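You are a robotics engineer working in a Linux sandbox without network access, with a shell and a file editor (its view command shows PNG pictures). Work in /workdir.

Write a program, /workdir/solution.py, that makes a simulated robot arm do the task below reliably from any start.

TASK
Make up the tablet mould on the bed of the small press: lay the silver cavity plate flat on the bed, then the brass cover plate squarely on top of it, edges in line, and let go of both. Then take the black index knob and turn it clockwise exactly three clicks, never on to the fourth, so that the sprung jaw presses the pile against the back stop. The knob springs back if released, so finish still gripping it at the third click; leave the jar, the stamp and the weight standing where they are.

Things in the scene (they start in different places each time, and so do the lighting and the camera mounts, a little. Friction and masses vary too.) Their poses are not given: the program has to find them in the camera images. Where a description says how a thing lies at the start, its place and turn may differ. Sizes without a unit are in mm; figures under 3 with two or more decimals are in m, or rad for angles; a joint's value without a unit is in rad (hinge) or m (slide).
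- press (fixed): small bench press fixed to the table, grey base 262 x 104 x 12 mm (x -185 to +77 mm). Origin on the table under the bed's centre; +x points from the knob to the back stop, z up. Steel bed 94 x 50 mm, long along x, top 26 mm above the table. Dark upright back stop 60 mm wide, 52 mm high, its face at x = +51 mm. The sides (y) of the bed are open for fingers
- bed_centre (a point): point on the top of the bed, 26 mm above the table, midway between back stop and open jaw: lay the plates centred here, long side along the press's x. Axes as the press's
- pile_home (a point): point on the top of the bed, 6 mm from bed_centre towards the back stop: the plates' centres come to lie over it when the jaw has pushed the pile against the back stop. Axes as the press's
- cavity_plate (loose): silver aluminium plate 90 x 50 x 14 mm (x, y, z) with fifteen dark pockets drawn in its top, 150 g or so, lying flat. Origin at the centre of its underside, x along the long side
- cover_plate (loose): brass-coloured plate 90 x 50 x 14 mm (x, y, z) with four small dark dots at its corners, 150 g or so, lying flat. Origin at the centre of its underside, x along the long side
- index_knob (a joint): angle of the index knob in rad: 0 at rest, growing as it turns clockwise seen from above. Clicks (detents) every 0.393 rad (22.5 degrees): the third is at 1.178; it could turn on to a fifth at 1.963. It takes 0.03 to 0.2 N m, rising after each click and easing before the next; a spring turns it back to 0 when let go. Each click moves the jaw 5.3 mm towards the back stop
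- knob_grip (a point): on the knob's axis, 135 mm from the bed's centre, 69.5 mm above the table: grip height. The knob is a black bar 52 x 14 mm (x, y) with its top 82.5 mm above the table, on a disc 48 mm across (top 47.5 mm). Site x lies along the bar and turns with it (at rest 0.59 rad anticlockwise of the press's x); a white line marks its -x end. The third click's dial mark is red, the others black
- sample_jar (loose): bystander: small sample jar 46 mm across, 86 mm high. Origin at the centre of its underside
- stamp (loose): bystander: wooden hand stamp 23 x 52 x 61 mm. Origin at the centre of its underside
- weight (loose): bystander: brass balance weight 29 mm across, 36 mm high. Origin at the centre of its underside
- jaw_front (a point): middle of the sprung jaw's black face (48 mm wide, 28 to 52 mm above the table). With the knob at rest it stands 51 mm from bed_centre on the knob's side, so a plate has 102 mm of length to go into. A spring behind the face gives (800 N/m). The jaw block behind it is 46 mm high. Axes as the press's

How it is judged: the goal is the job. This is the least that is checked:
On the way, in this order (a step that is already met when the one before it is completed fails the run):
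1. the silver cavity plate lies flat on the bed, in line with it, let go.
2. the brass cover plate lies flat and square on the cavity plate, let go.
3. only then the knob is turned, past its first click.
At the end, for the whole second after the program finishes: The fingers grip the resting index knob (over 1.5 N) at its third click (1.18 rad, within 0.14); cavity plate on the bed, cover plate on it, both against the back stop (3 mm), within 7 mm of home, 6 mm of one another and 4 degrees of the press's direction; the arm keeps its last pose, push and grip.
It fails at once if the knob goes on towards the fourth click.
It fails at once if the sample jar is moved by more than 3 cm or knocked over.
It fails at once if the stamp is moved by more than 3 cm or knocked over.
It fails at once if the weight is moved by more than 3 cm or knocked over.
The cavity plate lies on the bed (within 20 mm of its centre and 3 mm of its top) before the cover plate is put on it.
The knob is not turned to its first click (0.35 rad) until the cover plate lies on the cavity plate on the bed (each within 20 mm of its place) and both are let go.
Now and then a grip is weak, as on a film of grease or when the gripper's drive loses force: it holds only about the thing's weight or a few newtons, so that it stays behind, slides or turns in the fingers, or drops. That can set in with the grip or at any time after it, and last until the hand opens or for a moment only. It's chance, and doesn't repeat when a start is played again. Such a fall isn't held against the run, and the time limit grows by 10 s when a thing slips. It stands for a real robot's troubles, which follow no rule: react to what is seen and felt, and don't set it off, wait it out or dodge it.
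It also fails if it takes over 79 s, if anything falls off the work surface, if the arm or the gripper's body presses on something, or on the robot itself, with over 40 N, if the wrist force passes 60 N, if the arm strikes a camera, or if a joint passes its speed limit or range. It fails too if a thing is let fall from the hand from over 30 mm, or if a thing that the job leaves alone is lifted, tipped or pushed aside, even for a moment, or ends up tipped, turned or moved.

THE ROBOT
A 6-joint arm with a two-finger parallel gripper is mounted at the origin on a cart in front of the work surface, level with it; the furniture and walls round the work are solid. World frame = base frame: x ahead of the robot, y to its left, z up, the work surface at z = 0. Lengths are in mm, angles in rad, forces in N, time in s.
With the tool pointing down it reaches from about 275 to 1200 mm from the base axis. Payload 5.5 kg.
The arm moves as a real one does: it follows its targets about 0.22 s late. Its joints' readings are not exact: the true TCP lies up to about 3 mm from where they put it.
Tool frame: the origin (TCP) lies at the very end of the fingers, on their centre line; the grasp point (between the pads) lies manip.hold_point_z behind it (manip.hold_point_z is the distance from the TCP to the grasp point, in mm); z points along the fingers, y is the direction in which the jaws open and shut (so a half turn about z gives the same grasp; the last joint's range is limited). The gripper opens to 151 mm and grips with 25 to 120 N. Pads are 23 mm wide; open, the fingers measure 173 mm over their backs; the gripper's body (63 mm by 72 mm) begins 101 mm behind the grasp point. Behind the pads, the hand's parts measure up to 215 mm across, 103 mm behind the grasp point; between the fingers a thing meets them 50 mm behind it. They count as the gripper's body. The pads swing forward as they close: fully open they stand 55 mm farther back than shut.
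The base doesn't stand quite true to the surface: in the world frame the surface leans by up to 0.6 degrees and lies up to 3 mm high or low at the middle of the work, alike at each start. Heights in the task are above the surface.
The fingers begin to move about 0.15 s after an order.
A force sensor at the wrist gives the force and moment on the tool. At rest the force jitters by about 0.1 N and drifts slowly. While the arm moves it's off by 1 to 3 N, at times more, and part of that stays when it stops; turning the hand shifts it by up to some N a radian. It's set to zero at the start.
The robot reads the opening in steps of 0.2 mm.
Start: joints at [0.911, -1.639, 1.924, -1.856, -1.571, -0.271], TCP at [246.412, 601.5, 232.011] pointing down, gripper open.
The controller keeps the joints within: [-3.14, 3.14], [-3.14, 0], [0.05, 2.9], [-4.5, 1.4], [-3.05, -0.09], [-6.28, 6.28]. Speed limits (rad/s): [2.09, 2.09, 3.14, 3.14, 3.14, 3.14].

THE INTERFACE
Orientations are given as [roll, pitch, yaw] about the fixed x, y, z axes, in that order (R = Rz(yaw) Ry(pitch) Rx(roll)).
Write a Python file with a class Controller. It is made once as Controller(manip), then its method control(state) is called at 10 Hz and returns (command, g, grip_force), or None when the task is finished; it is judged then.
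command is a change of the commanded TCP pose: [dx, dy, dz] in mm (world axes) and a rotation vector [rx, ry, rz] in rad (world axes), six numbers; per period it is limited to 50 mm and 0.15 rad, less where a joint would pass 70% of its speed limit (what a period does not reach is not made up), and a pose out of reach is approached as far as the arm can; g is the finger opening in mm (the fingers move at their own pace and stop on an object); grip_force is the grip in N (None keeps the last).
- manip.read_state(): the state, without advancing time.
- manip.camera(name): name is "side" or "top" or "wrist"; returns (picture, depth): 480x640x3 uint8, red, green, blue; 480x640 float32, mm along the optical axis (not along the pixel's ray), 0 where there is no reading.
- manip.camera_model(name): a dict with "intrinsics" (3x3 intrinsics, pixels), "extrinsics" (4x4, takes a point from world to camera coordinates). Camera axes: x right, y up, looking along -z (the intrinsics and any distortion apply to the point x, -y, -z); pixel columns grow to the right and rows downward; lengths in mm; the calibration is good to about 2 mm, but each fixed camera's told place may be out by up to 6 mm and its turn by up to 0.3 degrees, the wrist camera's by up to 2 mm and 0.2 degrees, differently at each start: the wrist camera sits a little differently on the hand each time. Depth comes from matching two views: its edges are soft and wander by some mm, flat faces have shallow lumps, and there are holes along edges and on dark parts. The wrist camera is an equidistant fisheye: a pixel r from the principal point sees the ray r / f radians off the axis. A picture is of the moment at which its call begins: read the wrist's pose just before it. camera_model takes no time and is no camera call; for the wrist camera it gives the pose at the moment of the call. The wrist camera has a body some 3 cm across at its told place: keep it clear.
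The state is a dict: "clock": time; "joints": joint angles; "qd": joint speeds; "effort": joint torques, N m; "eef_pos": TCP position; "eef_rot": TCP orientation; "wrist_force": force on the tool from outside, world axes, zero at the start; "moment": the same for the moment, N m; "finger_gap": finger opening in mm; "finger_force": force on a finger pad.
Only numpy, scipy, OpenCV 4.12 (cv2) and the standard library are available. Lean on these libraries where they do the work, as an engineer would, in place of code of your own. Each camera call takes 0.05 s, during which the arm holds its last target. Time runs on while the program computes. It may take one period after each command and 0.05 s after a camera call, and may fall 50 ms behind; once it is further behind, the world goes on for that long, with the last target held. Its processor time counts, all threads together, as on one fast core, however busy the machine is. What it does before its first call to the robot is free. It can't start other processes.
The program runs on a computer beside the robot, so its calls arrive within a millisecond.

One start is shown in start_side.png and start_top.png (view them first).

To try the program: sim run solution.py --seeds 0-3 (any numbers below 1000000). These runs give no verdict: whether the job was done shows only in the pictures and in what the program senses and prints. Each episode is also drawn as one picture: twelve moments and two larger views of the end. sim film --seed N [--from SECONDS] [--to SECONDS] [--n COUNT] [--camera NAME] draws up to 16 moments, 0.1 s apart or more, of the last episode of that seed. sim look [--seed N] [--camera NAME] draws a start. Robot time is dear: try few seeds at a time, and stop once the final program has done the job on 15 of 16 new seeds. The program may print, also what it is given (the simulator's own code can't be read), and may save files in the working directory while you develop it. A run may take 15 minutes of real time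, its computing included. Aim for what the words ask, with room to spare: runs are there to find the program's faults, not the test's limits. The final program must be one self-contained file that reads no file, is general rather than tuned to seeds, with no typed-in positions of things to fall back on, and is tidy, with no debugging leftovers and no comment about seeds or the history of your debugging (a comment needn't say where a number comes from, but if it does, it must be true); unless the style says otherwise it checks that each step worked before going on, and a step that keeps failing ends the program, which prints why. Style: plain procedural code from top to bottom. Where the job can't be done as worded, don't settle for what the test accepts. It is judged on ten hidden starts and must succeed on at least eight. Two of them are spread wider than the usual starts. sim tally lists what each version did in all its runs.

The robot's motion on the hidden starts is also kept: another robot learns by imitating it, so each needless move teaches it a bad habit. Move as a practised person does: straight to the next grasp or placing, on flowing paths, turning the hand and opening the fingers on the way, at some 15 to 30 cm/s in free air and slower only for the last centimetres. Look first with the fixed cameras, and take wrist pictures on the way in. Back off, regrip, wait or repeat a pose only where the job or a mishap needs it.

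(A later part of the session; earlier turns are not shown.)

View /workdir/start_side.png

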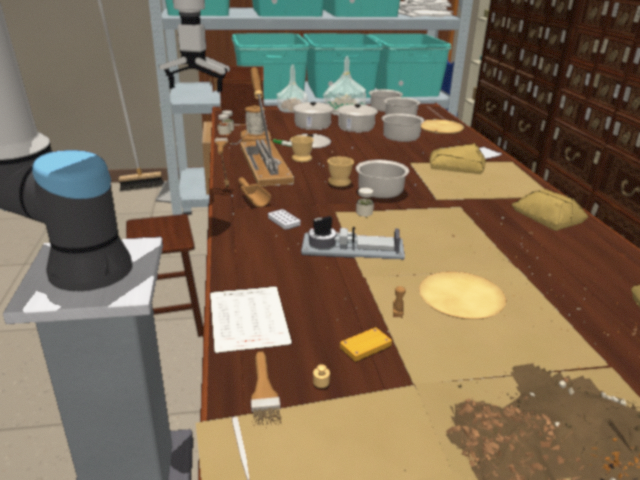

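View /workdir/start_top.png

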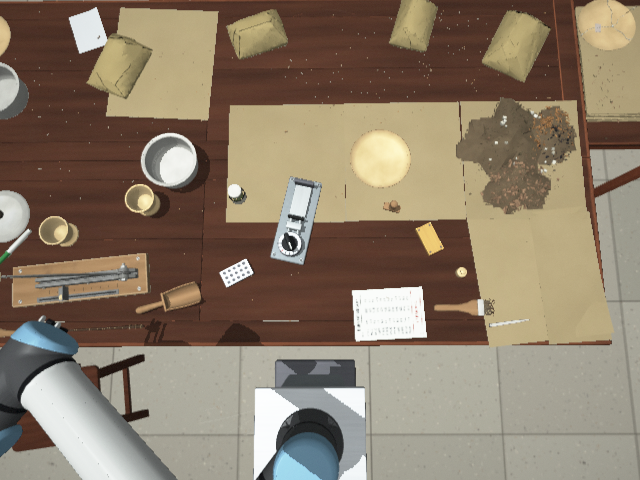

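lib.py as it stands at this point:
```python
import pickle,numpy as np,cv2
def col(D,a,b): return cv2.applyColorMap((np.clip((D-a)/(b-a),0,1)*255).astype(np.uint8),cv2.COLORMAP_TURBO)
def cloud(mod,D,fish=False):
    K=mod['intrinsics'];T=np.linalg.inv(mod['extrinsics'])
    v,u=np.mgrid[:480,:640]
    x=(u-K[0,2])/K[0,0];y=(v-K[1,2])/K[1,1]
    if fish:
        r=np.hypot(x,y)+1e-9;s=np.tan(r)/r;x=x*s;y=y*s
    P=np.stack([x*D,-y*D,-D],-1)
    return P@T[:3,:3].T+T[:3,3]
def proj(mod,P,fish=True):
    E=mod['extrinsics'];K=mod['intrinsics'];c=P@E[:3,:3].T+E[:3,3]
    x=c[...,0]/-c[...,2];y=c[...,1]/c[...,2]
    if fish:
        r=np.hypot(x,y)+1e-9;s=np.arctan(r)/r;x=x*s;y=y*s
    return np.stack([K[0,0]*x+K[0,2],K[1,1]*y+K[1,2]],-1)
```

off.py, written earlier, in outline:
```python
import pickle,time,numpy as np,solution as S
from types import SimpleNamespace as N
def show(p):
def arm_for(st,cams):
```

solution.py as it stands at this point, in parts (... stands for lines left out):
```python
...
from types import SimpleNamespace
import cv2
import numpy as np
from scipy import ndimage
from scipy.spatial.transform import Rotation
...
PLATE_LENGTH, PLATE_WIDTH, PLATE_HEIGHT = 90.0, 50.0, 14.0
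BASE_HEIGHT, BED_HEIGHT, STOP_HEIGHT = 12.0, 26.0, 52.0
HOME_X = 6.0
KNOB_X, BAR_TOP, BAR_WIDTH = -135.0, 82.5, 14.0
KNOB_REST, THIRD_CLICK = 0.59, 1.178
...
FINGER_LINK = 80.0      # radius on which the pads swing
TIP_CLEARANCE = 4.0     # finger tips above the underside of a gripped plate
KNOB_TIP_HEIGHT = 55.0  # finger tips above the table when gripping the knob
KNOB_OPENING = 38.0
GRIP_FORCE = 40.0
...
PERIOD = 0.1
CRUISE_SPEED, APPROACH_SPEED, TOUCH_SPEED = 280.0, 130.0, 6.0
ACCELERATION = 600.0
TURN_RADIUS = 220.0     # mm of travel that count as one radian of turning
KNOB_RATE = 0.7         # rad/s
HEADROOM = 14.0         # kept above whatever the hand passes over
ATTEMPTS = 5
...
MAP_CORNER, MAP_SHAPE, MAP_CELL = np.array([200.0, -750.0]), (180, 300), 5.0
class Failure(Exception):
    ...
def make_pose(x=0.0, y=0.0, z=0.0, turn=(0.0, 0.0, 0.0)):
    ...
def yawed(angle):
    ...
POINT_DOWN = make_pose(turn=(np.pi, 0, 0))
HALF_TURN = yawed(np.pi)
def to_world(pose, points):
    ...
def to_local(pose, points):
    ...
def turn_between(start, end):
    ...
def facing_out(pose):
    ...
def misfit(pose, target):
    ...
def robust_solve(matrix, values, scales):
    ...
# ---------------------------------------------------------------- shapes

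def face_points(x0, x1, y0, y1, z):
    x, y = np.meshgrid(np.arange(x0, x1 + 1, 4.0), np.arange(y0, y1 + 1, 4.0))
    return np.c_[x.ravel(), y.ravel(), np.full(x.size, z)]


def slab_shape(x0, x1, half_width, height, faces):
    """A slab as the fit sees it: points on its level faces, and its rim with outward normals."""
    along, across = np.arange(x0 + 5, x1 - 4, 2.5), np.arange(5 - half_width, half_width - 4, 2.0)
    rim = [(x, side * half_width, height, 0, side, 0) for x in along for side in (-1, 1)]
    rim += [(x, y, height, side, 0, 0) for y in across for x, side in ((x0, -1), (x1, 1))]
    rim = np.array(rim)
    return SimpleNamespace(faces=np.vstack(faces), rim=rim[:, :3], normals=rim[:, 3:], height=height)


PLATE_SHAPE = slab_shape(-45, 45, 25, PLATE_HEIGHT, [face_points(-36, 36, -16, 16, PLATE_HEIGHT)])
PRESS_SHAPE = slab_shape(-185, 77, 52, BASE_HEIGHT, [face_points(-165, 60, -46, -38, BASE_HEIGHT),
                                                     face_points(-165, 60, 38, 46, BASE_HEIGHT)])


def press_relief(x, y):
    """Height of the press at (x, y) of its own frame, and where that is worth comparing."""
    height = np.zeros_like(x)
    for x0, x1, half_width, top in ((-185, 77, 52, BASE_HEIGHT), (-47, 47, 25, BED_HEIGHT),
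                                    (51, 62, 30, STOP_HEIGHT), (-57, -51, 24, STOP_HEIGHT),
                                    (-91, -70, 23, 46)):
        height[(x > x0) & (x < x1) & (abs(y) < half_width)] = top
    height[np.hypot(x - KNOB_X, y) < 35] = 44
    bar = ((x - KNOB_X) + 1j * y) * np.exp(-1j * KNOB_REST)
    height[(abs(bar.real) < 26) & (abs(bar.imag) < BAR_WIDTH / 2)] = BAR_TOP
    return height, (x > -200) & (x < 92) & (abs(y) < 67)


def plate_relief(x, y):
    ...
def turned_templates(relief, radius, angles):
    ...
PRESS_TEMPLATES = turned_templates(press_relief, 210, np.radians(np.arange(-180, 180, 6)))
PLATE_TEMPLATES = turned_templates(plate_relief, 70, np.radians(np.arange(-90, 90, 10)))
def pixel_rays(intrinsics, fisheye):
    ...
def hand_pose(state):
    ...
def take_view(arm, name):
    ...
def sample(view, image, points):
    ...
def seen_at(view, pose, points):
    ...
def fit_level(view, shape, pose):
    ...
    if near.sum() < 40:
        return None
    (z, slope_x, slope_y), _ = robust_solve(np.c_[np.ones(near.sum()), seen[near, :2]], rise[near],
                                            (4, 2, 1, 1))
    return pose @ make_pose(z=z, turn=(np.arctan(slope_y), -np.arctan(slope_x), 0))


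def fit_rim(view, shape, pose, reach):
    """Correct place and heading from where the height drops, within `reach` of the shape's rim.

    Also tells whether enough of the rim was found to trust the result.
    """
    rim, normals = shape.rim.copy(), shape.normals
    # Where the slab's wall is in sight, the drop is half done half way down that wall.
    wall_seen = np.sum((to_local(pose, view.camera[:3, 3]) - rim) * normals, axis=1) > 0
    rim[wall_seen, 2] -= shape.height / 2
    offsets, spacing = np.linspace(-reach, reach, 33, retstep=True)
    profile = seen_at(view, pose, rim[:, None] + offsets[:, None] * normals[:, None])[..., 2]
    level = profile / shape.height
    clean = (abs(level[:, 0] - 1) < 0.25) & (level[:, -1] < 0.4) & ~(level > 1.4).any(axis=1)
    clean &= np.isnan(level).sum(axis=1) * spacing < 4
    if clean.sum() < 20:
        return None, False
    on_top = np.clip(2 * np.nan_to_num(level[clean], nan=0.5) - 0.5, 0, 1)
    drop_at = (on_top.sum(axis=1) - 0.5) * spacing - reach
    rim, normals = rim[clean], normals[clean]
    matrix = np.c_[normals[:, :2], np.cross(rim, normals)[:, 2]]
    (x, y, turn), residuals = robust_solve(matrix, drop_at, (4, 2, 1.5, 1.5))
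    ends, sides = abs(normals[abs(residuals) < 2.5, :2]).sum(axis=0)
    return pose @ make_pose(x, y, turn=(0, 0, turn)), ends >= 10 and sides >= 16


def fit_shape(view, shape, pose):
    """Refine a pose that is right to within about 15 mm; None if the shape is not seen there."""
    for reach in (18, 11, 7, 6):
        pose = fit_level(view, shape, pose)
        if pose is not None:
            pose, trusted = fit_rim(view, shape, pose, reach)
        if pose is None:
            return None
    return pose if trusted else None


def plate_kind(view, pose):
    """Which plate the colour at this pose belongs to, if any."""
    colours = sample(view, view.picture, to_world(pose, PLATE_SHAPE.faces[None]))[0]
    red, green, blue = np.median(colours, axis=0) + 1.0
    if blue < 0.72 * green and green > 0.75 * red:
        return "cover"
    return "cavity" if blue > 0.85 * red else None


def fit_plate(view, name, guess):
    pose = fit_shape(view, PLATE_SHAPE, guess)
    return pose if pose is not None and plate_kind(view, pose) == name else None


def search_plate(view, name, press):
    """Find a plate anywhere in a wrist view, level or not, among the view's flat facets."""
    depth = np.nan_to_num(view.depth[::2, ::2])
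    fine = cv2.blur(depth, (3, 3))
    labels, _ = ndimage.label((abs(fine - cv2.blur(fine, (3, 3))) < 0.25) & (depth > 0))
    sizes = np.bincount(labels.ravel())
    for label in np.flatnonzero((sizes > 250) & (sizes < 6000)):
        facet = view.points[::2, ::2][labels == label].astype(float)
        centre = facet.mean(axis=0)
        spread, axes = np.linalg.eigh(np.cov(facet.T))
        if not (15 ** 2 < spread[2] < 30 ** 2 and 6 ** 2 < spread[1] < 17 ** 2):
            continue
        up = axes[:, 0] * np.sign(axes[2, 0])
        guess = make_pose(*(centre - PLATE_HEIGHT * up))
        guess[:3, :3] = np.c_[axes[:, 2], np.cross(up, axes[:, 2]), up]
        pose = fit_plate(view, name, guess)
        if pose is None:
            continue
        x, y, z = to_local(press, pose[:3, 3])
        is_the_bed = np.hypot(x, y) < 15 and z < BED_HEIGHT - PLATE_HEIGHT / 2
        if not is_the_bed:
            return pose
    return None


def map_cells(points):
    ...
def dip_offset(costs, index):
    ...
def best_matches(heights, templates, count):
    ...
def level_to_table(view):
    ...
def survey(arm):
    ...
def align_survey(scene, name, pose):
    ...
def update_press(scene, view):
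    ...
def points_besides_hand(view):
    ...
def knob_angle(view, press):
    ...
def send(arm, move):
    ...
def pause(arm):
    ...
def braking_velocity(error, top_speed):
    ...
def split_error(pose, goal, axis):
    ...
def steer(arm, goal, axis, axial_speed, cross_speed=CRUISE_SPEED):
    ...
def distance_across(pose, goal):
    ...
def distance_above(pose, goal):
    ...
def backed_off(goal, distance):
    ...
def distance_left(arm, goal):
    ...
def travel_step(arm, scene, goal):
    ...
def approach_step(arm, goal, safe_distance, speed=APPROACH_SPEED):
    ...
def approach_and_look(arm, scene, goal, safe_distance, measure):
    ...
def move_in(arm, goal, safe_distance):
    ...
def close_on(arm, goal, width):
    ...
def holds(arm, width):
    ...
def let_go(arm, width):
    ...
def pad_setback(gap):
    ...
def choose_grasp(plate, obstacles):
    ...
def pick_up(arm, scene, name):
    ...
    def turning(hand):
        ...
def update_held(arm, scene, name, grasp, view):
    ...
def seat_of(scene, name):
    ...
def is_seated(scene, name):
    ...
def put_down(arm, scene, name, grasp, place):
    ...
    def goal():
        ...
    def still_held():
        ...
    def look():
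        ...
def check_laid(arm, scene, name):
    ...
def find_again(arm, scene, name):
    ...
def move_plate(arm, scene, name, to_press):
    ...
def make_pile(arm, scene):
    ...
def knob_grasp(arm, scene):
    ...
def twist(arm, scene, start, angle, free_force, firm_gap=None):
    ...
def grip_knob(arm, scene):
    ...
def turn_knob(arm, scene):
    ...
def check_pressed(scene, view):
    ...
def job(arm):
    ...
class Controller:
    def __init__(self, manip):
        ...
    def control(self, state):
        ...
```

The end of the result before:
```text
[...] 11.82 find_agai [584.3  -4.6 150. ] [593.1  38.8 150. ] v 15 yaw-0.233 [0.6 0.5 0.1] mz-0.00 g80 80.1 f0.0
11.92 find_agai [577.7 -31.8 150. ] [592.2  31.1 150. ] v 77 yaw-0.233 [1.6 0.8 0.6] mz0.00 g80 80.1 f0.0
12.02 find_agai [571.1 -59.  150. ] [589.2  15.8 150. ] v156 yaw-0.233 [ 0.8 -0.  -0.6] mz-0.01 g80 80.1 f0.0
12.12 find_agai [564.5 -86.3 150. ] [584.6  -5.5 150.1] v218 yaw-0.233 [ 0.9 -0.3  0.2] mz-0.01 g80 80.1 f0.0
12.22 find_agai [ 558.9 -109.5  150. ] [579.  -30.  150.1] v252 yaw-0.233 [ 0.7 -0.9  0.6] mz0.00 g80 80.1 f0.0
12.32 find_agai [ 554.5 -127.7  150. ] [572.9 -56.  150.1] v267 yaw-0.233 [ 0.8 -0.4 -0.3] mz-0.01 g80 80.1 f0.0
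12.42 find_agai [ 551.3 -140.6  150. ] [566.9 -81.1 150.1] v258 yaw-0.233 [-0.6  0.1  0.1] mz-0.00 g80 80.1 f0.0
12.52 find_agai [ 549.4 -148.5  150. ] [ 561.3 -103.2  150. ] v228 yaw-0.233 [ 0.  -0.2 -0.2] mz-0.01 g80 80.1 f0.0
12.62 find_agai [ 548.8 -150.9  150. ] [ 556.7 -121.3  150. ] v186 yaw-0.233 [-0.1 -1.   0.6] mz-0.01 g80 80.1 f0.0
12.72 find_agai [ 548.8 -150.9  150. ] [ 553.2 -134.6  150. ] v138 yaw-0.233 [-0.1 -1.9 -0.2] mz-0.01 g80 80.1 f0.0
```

```bash
cd /workdir; cat > pv.py <<'E'
from lib import *
import sys
L,P=pickle.load(open('logs/%03d.pkl'%int(sys.argv[1]),'rb'));idx=list(map(int,sys.argv[2:]))
print([(i,round(p[0],1),p[1]) for i,p in enumerate(P)])
rows=[]
for i in idx:
    t,tag,im,D,cam,K,hand,gap=P[i];W=cloud({'intrinsics':K,'extrinsics':np.linalg.inv(cam)},np.nan_to_num(D),True);h=col(W[...,2],0,90);h[np.isnan(D)]=0
    s=np.s_[60:400,200:450];rows.append(np.vstack([cv2.resize(a[s],None,fx=2,fy=2) for a in (im[...,::-1],h)]))
if rows: cv2.imwrite('w.png',np.hstack(rows))
E
python3 pv.py 0 2 3 4 5
```

View /workdir/w.png

```text
[(0, 0.0, ''), (1, 4.3, 'pick_up'), (2, 7.2, 'put_down'), (3, 8.1, 'put_down'), (4, 9.5, 'check_laid'), (5, 10.0, 'find_again'), (6, 10.7, 'find_again'), (7, 11.6, 'find_again'), (8, 12.7, 'find_again')]
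```

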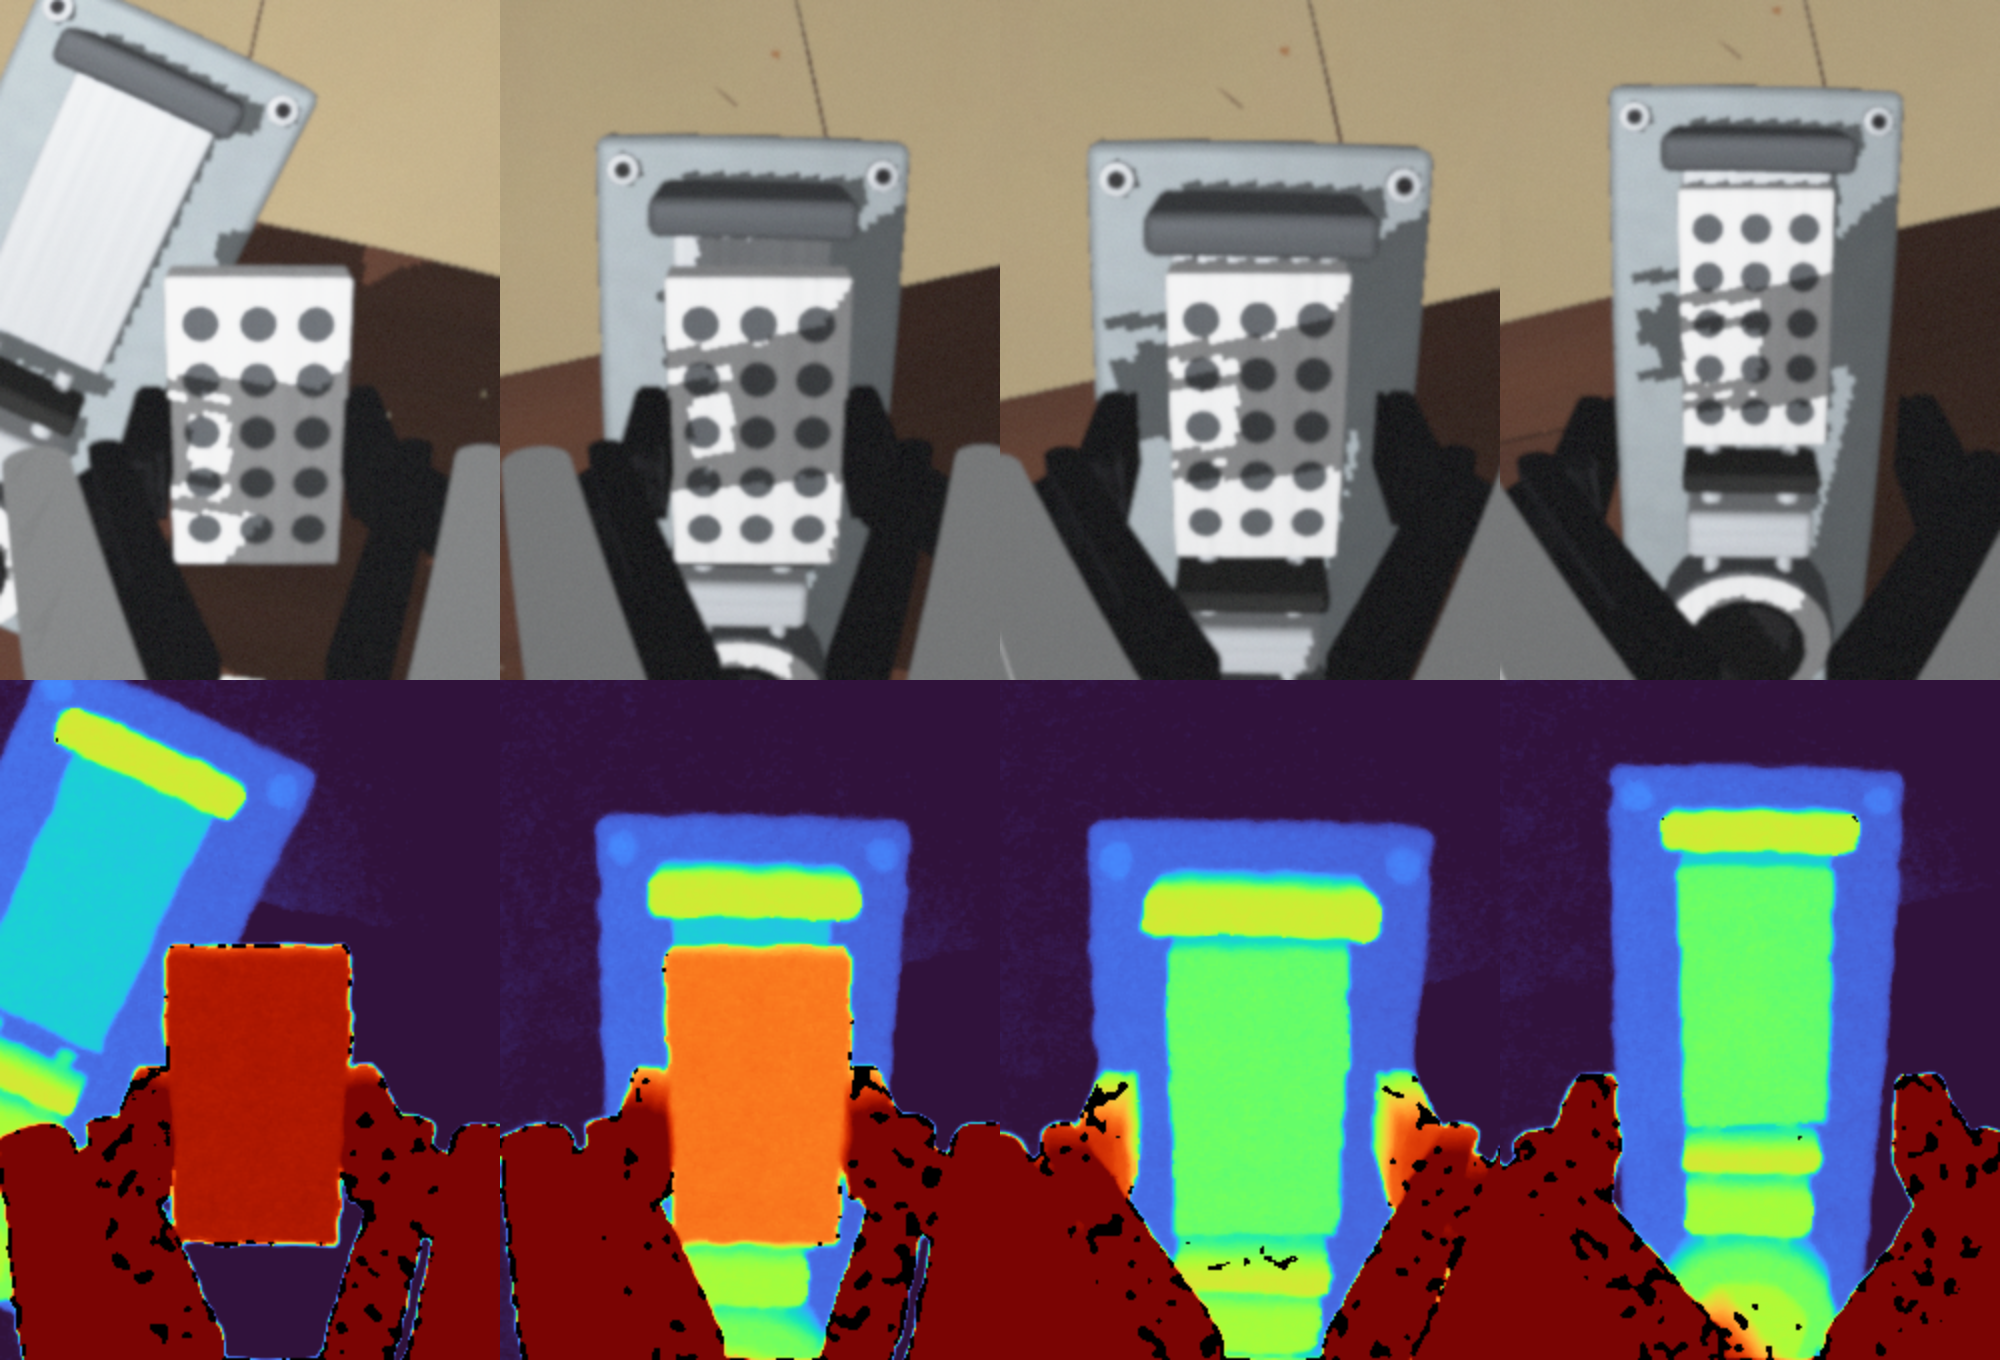

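```bash
cd /workdir; python3 - <<'E'
s=open('solution.py').read()
a=s.index("def slab_shape");b=s.index("def press_relief")
s=s[:a]+'''def slab_shape(x0, x1, half_width, height, faces, drop, neighbours, brass=False):
    """A slab as the fit sees it: points on its level faces, and its rim with outward normals.

    Its top ends where the height has fallen by `drop`. Things next to the rim may stand up to
    `neighbours` above the top; anything higher is taken to hide the rim.
    """
    along, across = np.arange(x0 + 5, x1 - 4, 2.5), np.arange(5 - half_width, half_width - 4, 2.0)
    rim = [(x, side * half_width, height, 0, side, 0) for x in along for side in (-1, 1)]
    rim += [(x, y, height, side, 0, 0) for y in across for x, side in ((x0, -1), (x1, 1))]
    rim = np.array(rim)
    return SimpleNamespace(faces=np.vstack(faces), rim=rim[:, :3], normals=rim[:, 3:], height=height,
                           drop=drop, neighbours=neighbours, brass=brass)


PLATE_FACE = face_points(-36, 36, -16, 16, PLATE_HEIGHT)
PLATE_SHAPES = {name: slab_shape(-45, 45, 25, PLATE_HEIGHT, [PLATE_FACE], 4, 15, brass=name == "cover")
                for name in ("cavity", "cover")}
PRESS_SHAPE = slab_shape(-185, 77, 52, BASE_HEIGHT, [face_points(-165, 60, -46, -38, BASE_HEIGHT),
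                                                     face_points(-165, 60, 38, 46, BASE_HEIGHT)], 6, 3)


'''+s[b:]
a=s.index("def fit_rim");b=s.index("def fit_shape")
s=s[:a]+'''def is_brass(colours):
    red, green, blue = np.moveaxis(colours, -1, 0)
    return (blue < 0.75 * green) & (green > 0.72 * red)


def fit_rim(view, shape, pose, reach):
    """Correct place and heading from where the top ends, within `reach` of the shape's rim.

    Also tells whether enough of the rim was found to trust the result.
    """
    rim, normals = shape.rim.copy(), shape.normals
    # Where the slab's wall is in sight, the height falls on that wall and not behind the rim.
    wall_seen = np.sum((to_local(pose, view.camera[:3, 3]) - rim) * normals, axis=1) > 0
    rim[wall_seen, 2] -= shape.drop
    offsets, spacing = np.linspace(-reach, reach, 37, retstep=True)
    lines = rim[:, None] + offsets[:, None] * normals[:, None]
    rise = seen_at(view, pose, lines)[..., 2] - shape.height
    on_top = abs(rise) < shape.drop
    if shape.brass:
        on_top &= is_brass(sample(view, view.picture, to_world(pose, lines)))
    ends_here = on_top[:, :-1] & ~on_top[:, 1:]
    end = ends_here.argmax(axis=1)
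    just_beyond = abs(offsets - offsets[end, None] - 2.5) < 2.5
    clean = ends_here.any(axis=1) & ~((rise > shape.neighbours) & just_beyond).any(axis=1)
    if clean.sum() < 20:
        return None, False
    rim, normals = rim[clean], normals[clean]
    matrix = np.c_[normals[:, :2], np.cross(rim, normals)[:, 2]]
    (x, y, turn), residuals = robust_solve(matrix, offsets[end[clean]] + spacing / 2, (6, 3, 2, 2))
    ends, sides = abs(normals[abs(residuals) < 2.5, :2]).sum(axis=0)
    return pose @ make_pose(x, y, turn=(0, 0, turn)), ends >= 10 and sides >= 16


'''+s[b:]
a=s.index("    colours = sample(view, view.picture, to_world(pose, PLATE_SHAPE");b=s.index("def search_plate")
s=s[:a]+'''    colour = np.median(sample(view, view.picture, to_world(pose, PLATE_FACE[None]))[0], axis=0)
    if is_brass(colour):
        return "cover"
    return "cavity" if colour[2] > 0.85 * colour[0] else None


def fit_plate(view, name, guess):
    pose = fit_shape(view, PLATE_SHAPES[name], guess)
    return pose if pose is not None and plate_kind(view, pose) == name else None


'''+s[b:]
s=s.replace('''    labels, _ = ndimage.label((abs(fine - cv2.blur(fine, (3, 3))) < 0.25) & (depth > 0))
''','''    flat = (abs(fine - cv2.blur(fine, (3, 3))) < 0.25) & (depth > 0)
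    labels, _ = ndimage.label(flat & (is_brass(view.picture[::2, ::2]) == (name == "cover")))
''')
open('solution.py','w').write(s)
E
cat > off2.py <<'E'
from off import *
import sys,cv2
def views(k):
    L,P=pickle.load(open('logs/%03d.pkl'%k,'rb'))
    for t,tag,im,D,cam,K,hand,gap in P[1:]:
        yield N(t=t,tag=tag,picture=im,depth=D,camera=cam,intrinsics=K,hand=hand,gap=gap,fisheye=True,points=cv2.transform(S.pixel_rays(K,True)*D[...,None],cam[:3]))
if __name__=='__main__':
  pr=S.make_pose(*map(float,sys.argv[2:4]))@S.yawed(np.radians(float(sys.argv[4])))
  for v in views(int(sys.argv[1])):
    print(round(v.t,1),v.tag,show(S.fit_shape(v,S.PRESS_SHAPE,pr)),show(S.search_plate(v,'cavity',pr)),show(S.search_plate(v,'cover',pr)))
E
python3 off.py | tail -30; python3 off2.py 0 636 -65 -12.6
```

```text
go4 [1.7 6.7 0.1 3.8] [637.8 -75.3   2.8 -10.8   0.6 -14.2] None None None None None
go9 [1.5 7.  0.1 7.1] [624.1 -71.9  -4.4  -0.2   0.4 -14.4] None None None None None
go14 [3.5 7.  0.1 6.6] [625.6 -71.3  -3.8  -0.2   0.4 -14.2] None None None None [ 565.2  250.4   -1.7   -0.4   -0.7 -178.7]
go19 [1.7 6.6 1.6 6.9] [627.1 -70.5  -2.6   0.2   0.3 -14.2] None None None 0.001707194962165759 [ 568.5  251.     0.1   -0.6   -0.4 -179.1]
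go24 [ 3.3  8.   0.1 18.1] [630.8 -70.4  -1.3   0.5   0.3 -14.4] None None None 0.008855441128597819 None
go29 [ 1.6  7.1  3.3 11. ] [632.7 -71.   -0.3   0.5   0.3 -14.4] [ 498.  -333.4   -2.    -0.1   -0.4   83.6] [ 500.2 -216.5  218.   113.6  -63.   168.4] [   0.1   30.4 -108.7] None None
go34 [3.5 0.2 4.1 6.8] None [ 498.5 -332.5   -1.8    0.3   -0.3   83.7] [ 498.5 -332.5   -1.8   -0.3    0.3  -96.3] [-19.6   4.9  95.2]  None
above [1.6 0.2 4.2 6.4] None [ 498.9 -332.8   -1.7    0.3   -0.3   83.1] [ 498.9 -332.8   -1.7   -0.3    0.3  -96.9] [ 0.7 -3.2 91.7]  None
gap75 [3.3 0.2 4.2 3.3] None [ 499.1 -332.5   -1.8    0.4   -0.4   83.6] None None  None
gap50 [1.9 0.3 4.1 5.9] None [ 498.7 -332.2   -1.8    0.5   -0.5   84.1] [ 498.7 -332.2   -1.8   -0.5    0.5  -95.9] [-30.2 -90.1  61.8]  None
gap30 [3.1 0.2 4.  6.1] None [ 499.  -332.1   -1.8    0.4   -0.4   84. ] [ 499.  -332.1   -1.8   -0.4    0.4  -96. ] [-30.1 -89.8  61.8]  None
gap14 [2.  0.3 4.4 5.9] None [ 498.9 -331.9   -1.8    0.3   -0.5   83.8] [ 498.9 -331.9   -1.8   -0.3    0.5  -96.1] [-29.9 -90.   61.8]  None
gap0 [3.7 0.3 4.5 8. ] None [ 498.6 -331.8   -1.8    0.3   -0.5   83.5] [ 498.6 -331.8   -1.8   -0.3    0.5  -96.5] [-29.8 -90.2  61.8]  None
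above45 [1.6 0.2 4.1 5.7] None [ 499.  -332.6   -1.7   -0.1   -0.4   83.8] [ 499.  -332.5   -1.7    0.1    0.4  -96.2] [ 1.  -3.3 46.7]  None
at [3.3 0.2 4.3 5.4] None [ 498.9 -332.6   -1.8    0.3   -0.7   83.7] [ 498.9 -332.6   -1.8   -0.3    0.7  -96.3] [ 1.  -3.2  5. ]  None
closed [1.8 0.3 4.2 5.5] None [ 502.  -333.6   -1.9    0.3   -0.6   82.7] [ 502.  -333.6   -1.9   -0.4    0.6  -97.3] [ 0.8 -0.5  5.4]  None
lift5 [3.4 0.4 5.  6.7] None [ 501.7 -332.9   12.4    0.2   -0.7   82.6] [ 501.7 -332.9   12.4   -0.2    0.7  -97.4] [ 0.9 -0.3  5.4]  None
lift11 [2.1 0.3 0.1 7.3] None None [ 501.9 -333.1   77.3   -0.3    0.5  -97.7] [ 1.  -0.4  5.4]  None
carry4 [3.5 0.3 0.1 7.8] None None [ 504.4 -327.6   93.8   -0.2    0.5  -99.3] [ 1.1 -0.3  5.4]  None
carry9 [ 1.6  0.3  0.1 10.5] None None [ 525.8 -285.6   90.9   -0.3    0.6 -115.3] [ 1.  -0.5  5.4]  None
carry14 [ 3.2  6.8  0.8 13.9] [632.1 -69.4   0.1   0.7   0.3 -14.2] None [ 563.8 -211.5   85.2   -0.1    0.6 -142.5] [ 1.1 -0.4  5.4] -0.0014299970465522227 None
carry19 [ 1.7  8.1  0.7 10.2] [630.7 -68.1  -0.3   0.6   0.2 -14.2] None [ 603.2 -133.6   79.3   -0.2    0.5 -170.9] [ 1.2 -0.4  5.4] 0.004797859457173925 None
carry24 [2.8 5.9 0.6 5.6] [630.4 -66.6  -0.7   0.7   0.2 -14.6] None [629.1 -81.7  75.3  -0.1   0.5 169.5] [ 1.  -0.2  5.4] None [ 571.5  254.6    3.3   -0.6   -0.2 -179.6]
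overbed [1.5 6.7 3.1 6.2] [630.5 -66.3  -0.8   0.7   0.2 -14.3] None [634.8 -70.1  74.4  -0.3   0.5 165. ] [ 1.  -0.2  5.4] None [ 571.5  254.6    3.1   -0.7   -0.  -179. ]
ret [3.4 0.3 5.3 5.9] None [ 501.5 -333.     4.6    0.3   -0.5   82.6] [ 501.5 -333.1    4.6   -0.3    0.5  -97.3] [ 0.8 -0.5  5.4]  None
empty [1.8 8.  3.4 9.2] [630.6 -66.2  -0.9   0.8   0.2 -14.1] [ 498.8 -328.4   -4.     0.    -0.9   82.3] [ 498.8 -328.4   -4.    -0.     0.9  -97.7] [-64.4 284.  124. ] -0.0016060894203268061 [ 571.4  255.1    3.1    0.1   -0.3 -179.5]
kn4 [3.1 8.1 3.4 9.5] [630.5 -66.3  -0.8   0.7   0.2 -14.3] [ 498.5 -328.8   -4.     0.    -0.9   81.7] [ 498.5 -328.8   -4.    -0.     0.9  -98.3] [-65.8 283.1 123.5] 0.04650527331610832 [571.1 255.1   3.1  -0.3   0.  179.9]
kn9 [ 1.9  7.4  3.4 14.5] [629.7 -66.6  -1.    0.6   0.3 -14.5] [ 498.6 -329.7   -4.     0.6   -0.9   82.3] [ 498.6 -329.7   -4.    -0.6    0.9  -97.7] [-77.3 275.2 119.9] 0.030923747853762618 [ 570.9  254.     3.2   -0.4    0.  -177.7]
kn14 [ 3.6  8.   3.5 17.2] [630.2 -67.5  -1.1   0.7   0.3 -14.2] [ 498.3 -330.9   -3.9    0.    -0.9   82.5] [ 498.3 -330.9   -3.9   -0.     0.9  -97.5] [-94.5 276.7 115.3] 0.004128870730108258 [ 570.6  252.9    3.    -0.5    0.1 -179.4]
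knob [ 2.   7.   3.5 17.6] [631.8 -68.2  -1.1   0.6   0.3 -14.2] [ 498.2 -330.7   -3.8    0.    -0.8   82.2] [ 498.2 -330.7   -3.8   -0.     0.8  -97.8] [-100.3  278.1  113.8] 0.011658499419228474 [ 570.3  252.5    2.9   -0.4   -0.3 -179.6]
4.3 pick_up None [ 498.7 -332.5   -1.9   -0.6    0.6  -96.2] None
7.2 put_down [630.6 -68.2  -0.4   0.6   0.3 -14. ] [ 600.  -133.5   70.4   -0.    -0.1 -168.4] None
8.1 put_down [630.4 -66.9  -0.8   0.7   0.3 -14. ] [630.4 -69.7  54.8  -0.6  -0.3 166.4] [ 570.9  254.9    3.2   -0.7   -0.2 -178.6]
9.5 check_laid [630.4 -67.1  -0.8   0.8   0.2 -14. ] [630.5 -67.5  25.2  -0.7  -0.2 166.8] [ 571.3  253.6    3.2    0.1    0.1 -178.3]
10.0 find_again [630.2 -66.3  -0.9   0.6   0.2 -14.6] [630.1 -67.1  25.2  -0.8  -0.4 167. ] [ 570.8  254.6    3.1   -0.7    0.  -179. ]
10.7 find_again [630.1 -66.7  -0.9   0.7   0.2 -14.4] [629.9 -67.3  25.3  -0.6  -0.2 166.7] [ 571.   253.9    3.4   -0.8   -0.1 -179. ]
11.6 find_again [629.4 -65.3  -1.7   0.6   0.2 -14.2] [629.1 -66.3  24.3  -0.7  -0.2 167.4] [569.9 255.    2.2  -0.8   0.1 179.9]
12.7 find_again [630.7 -67.   -0.    0.7   0.1 -14.5] [630.7 -68.   26.1  -0.4  -0.2 166.4] None
```

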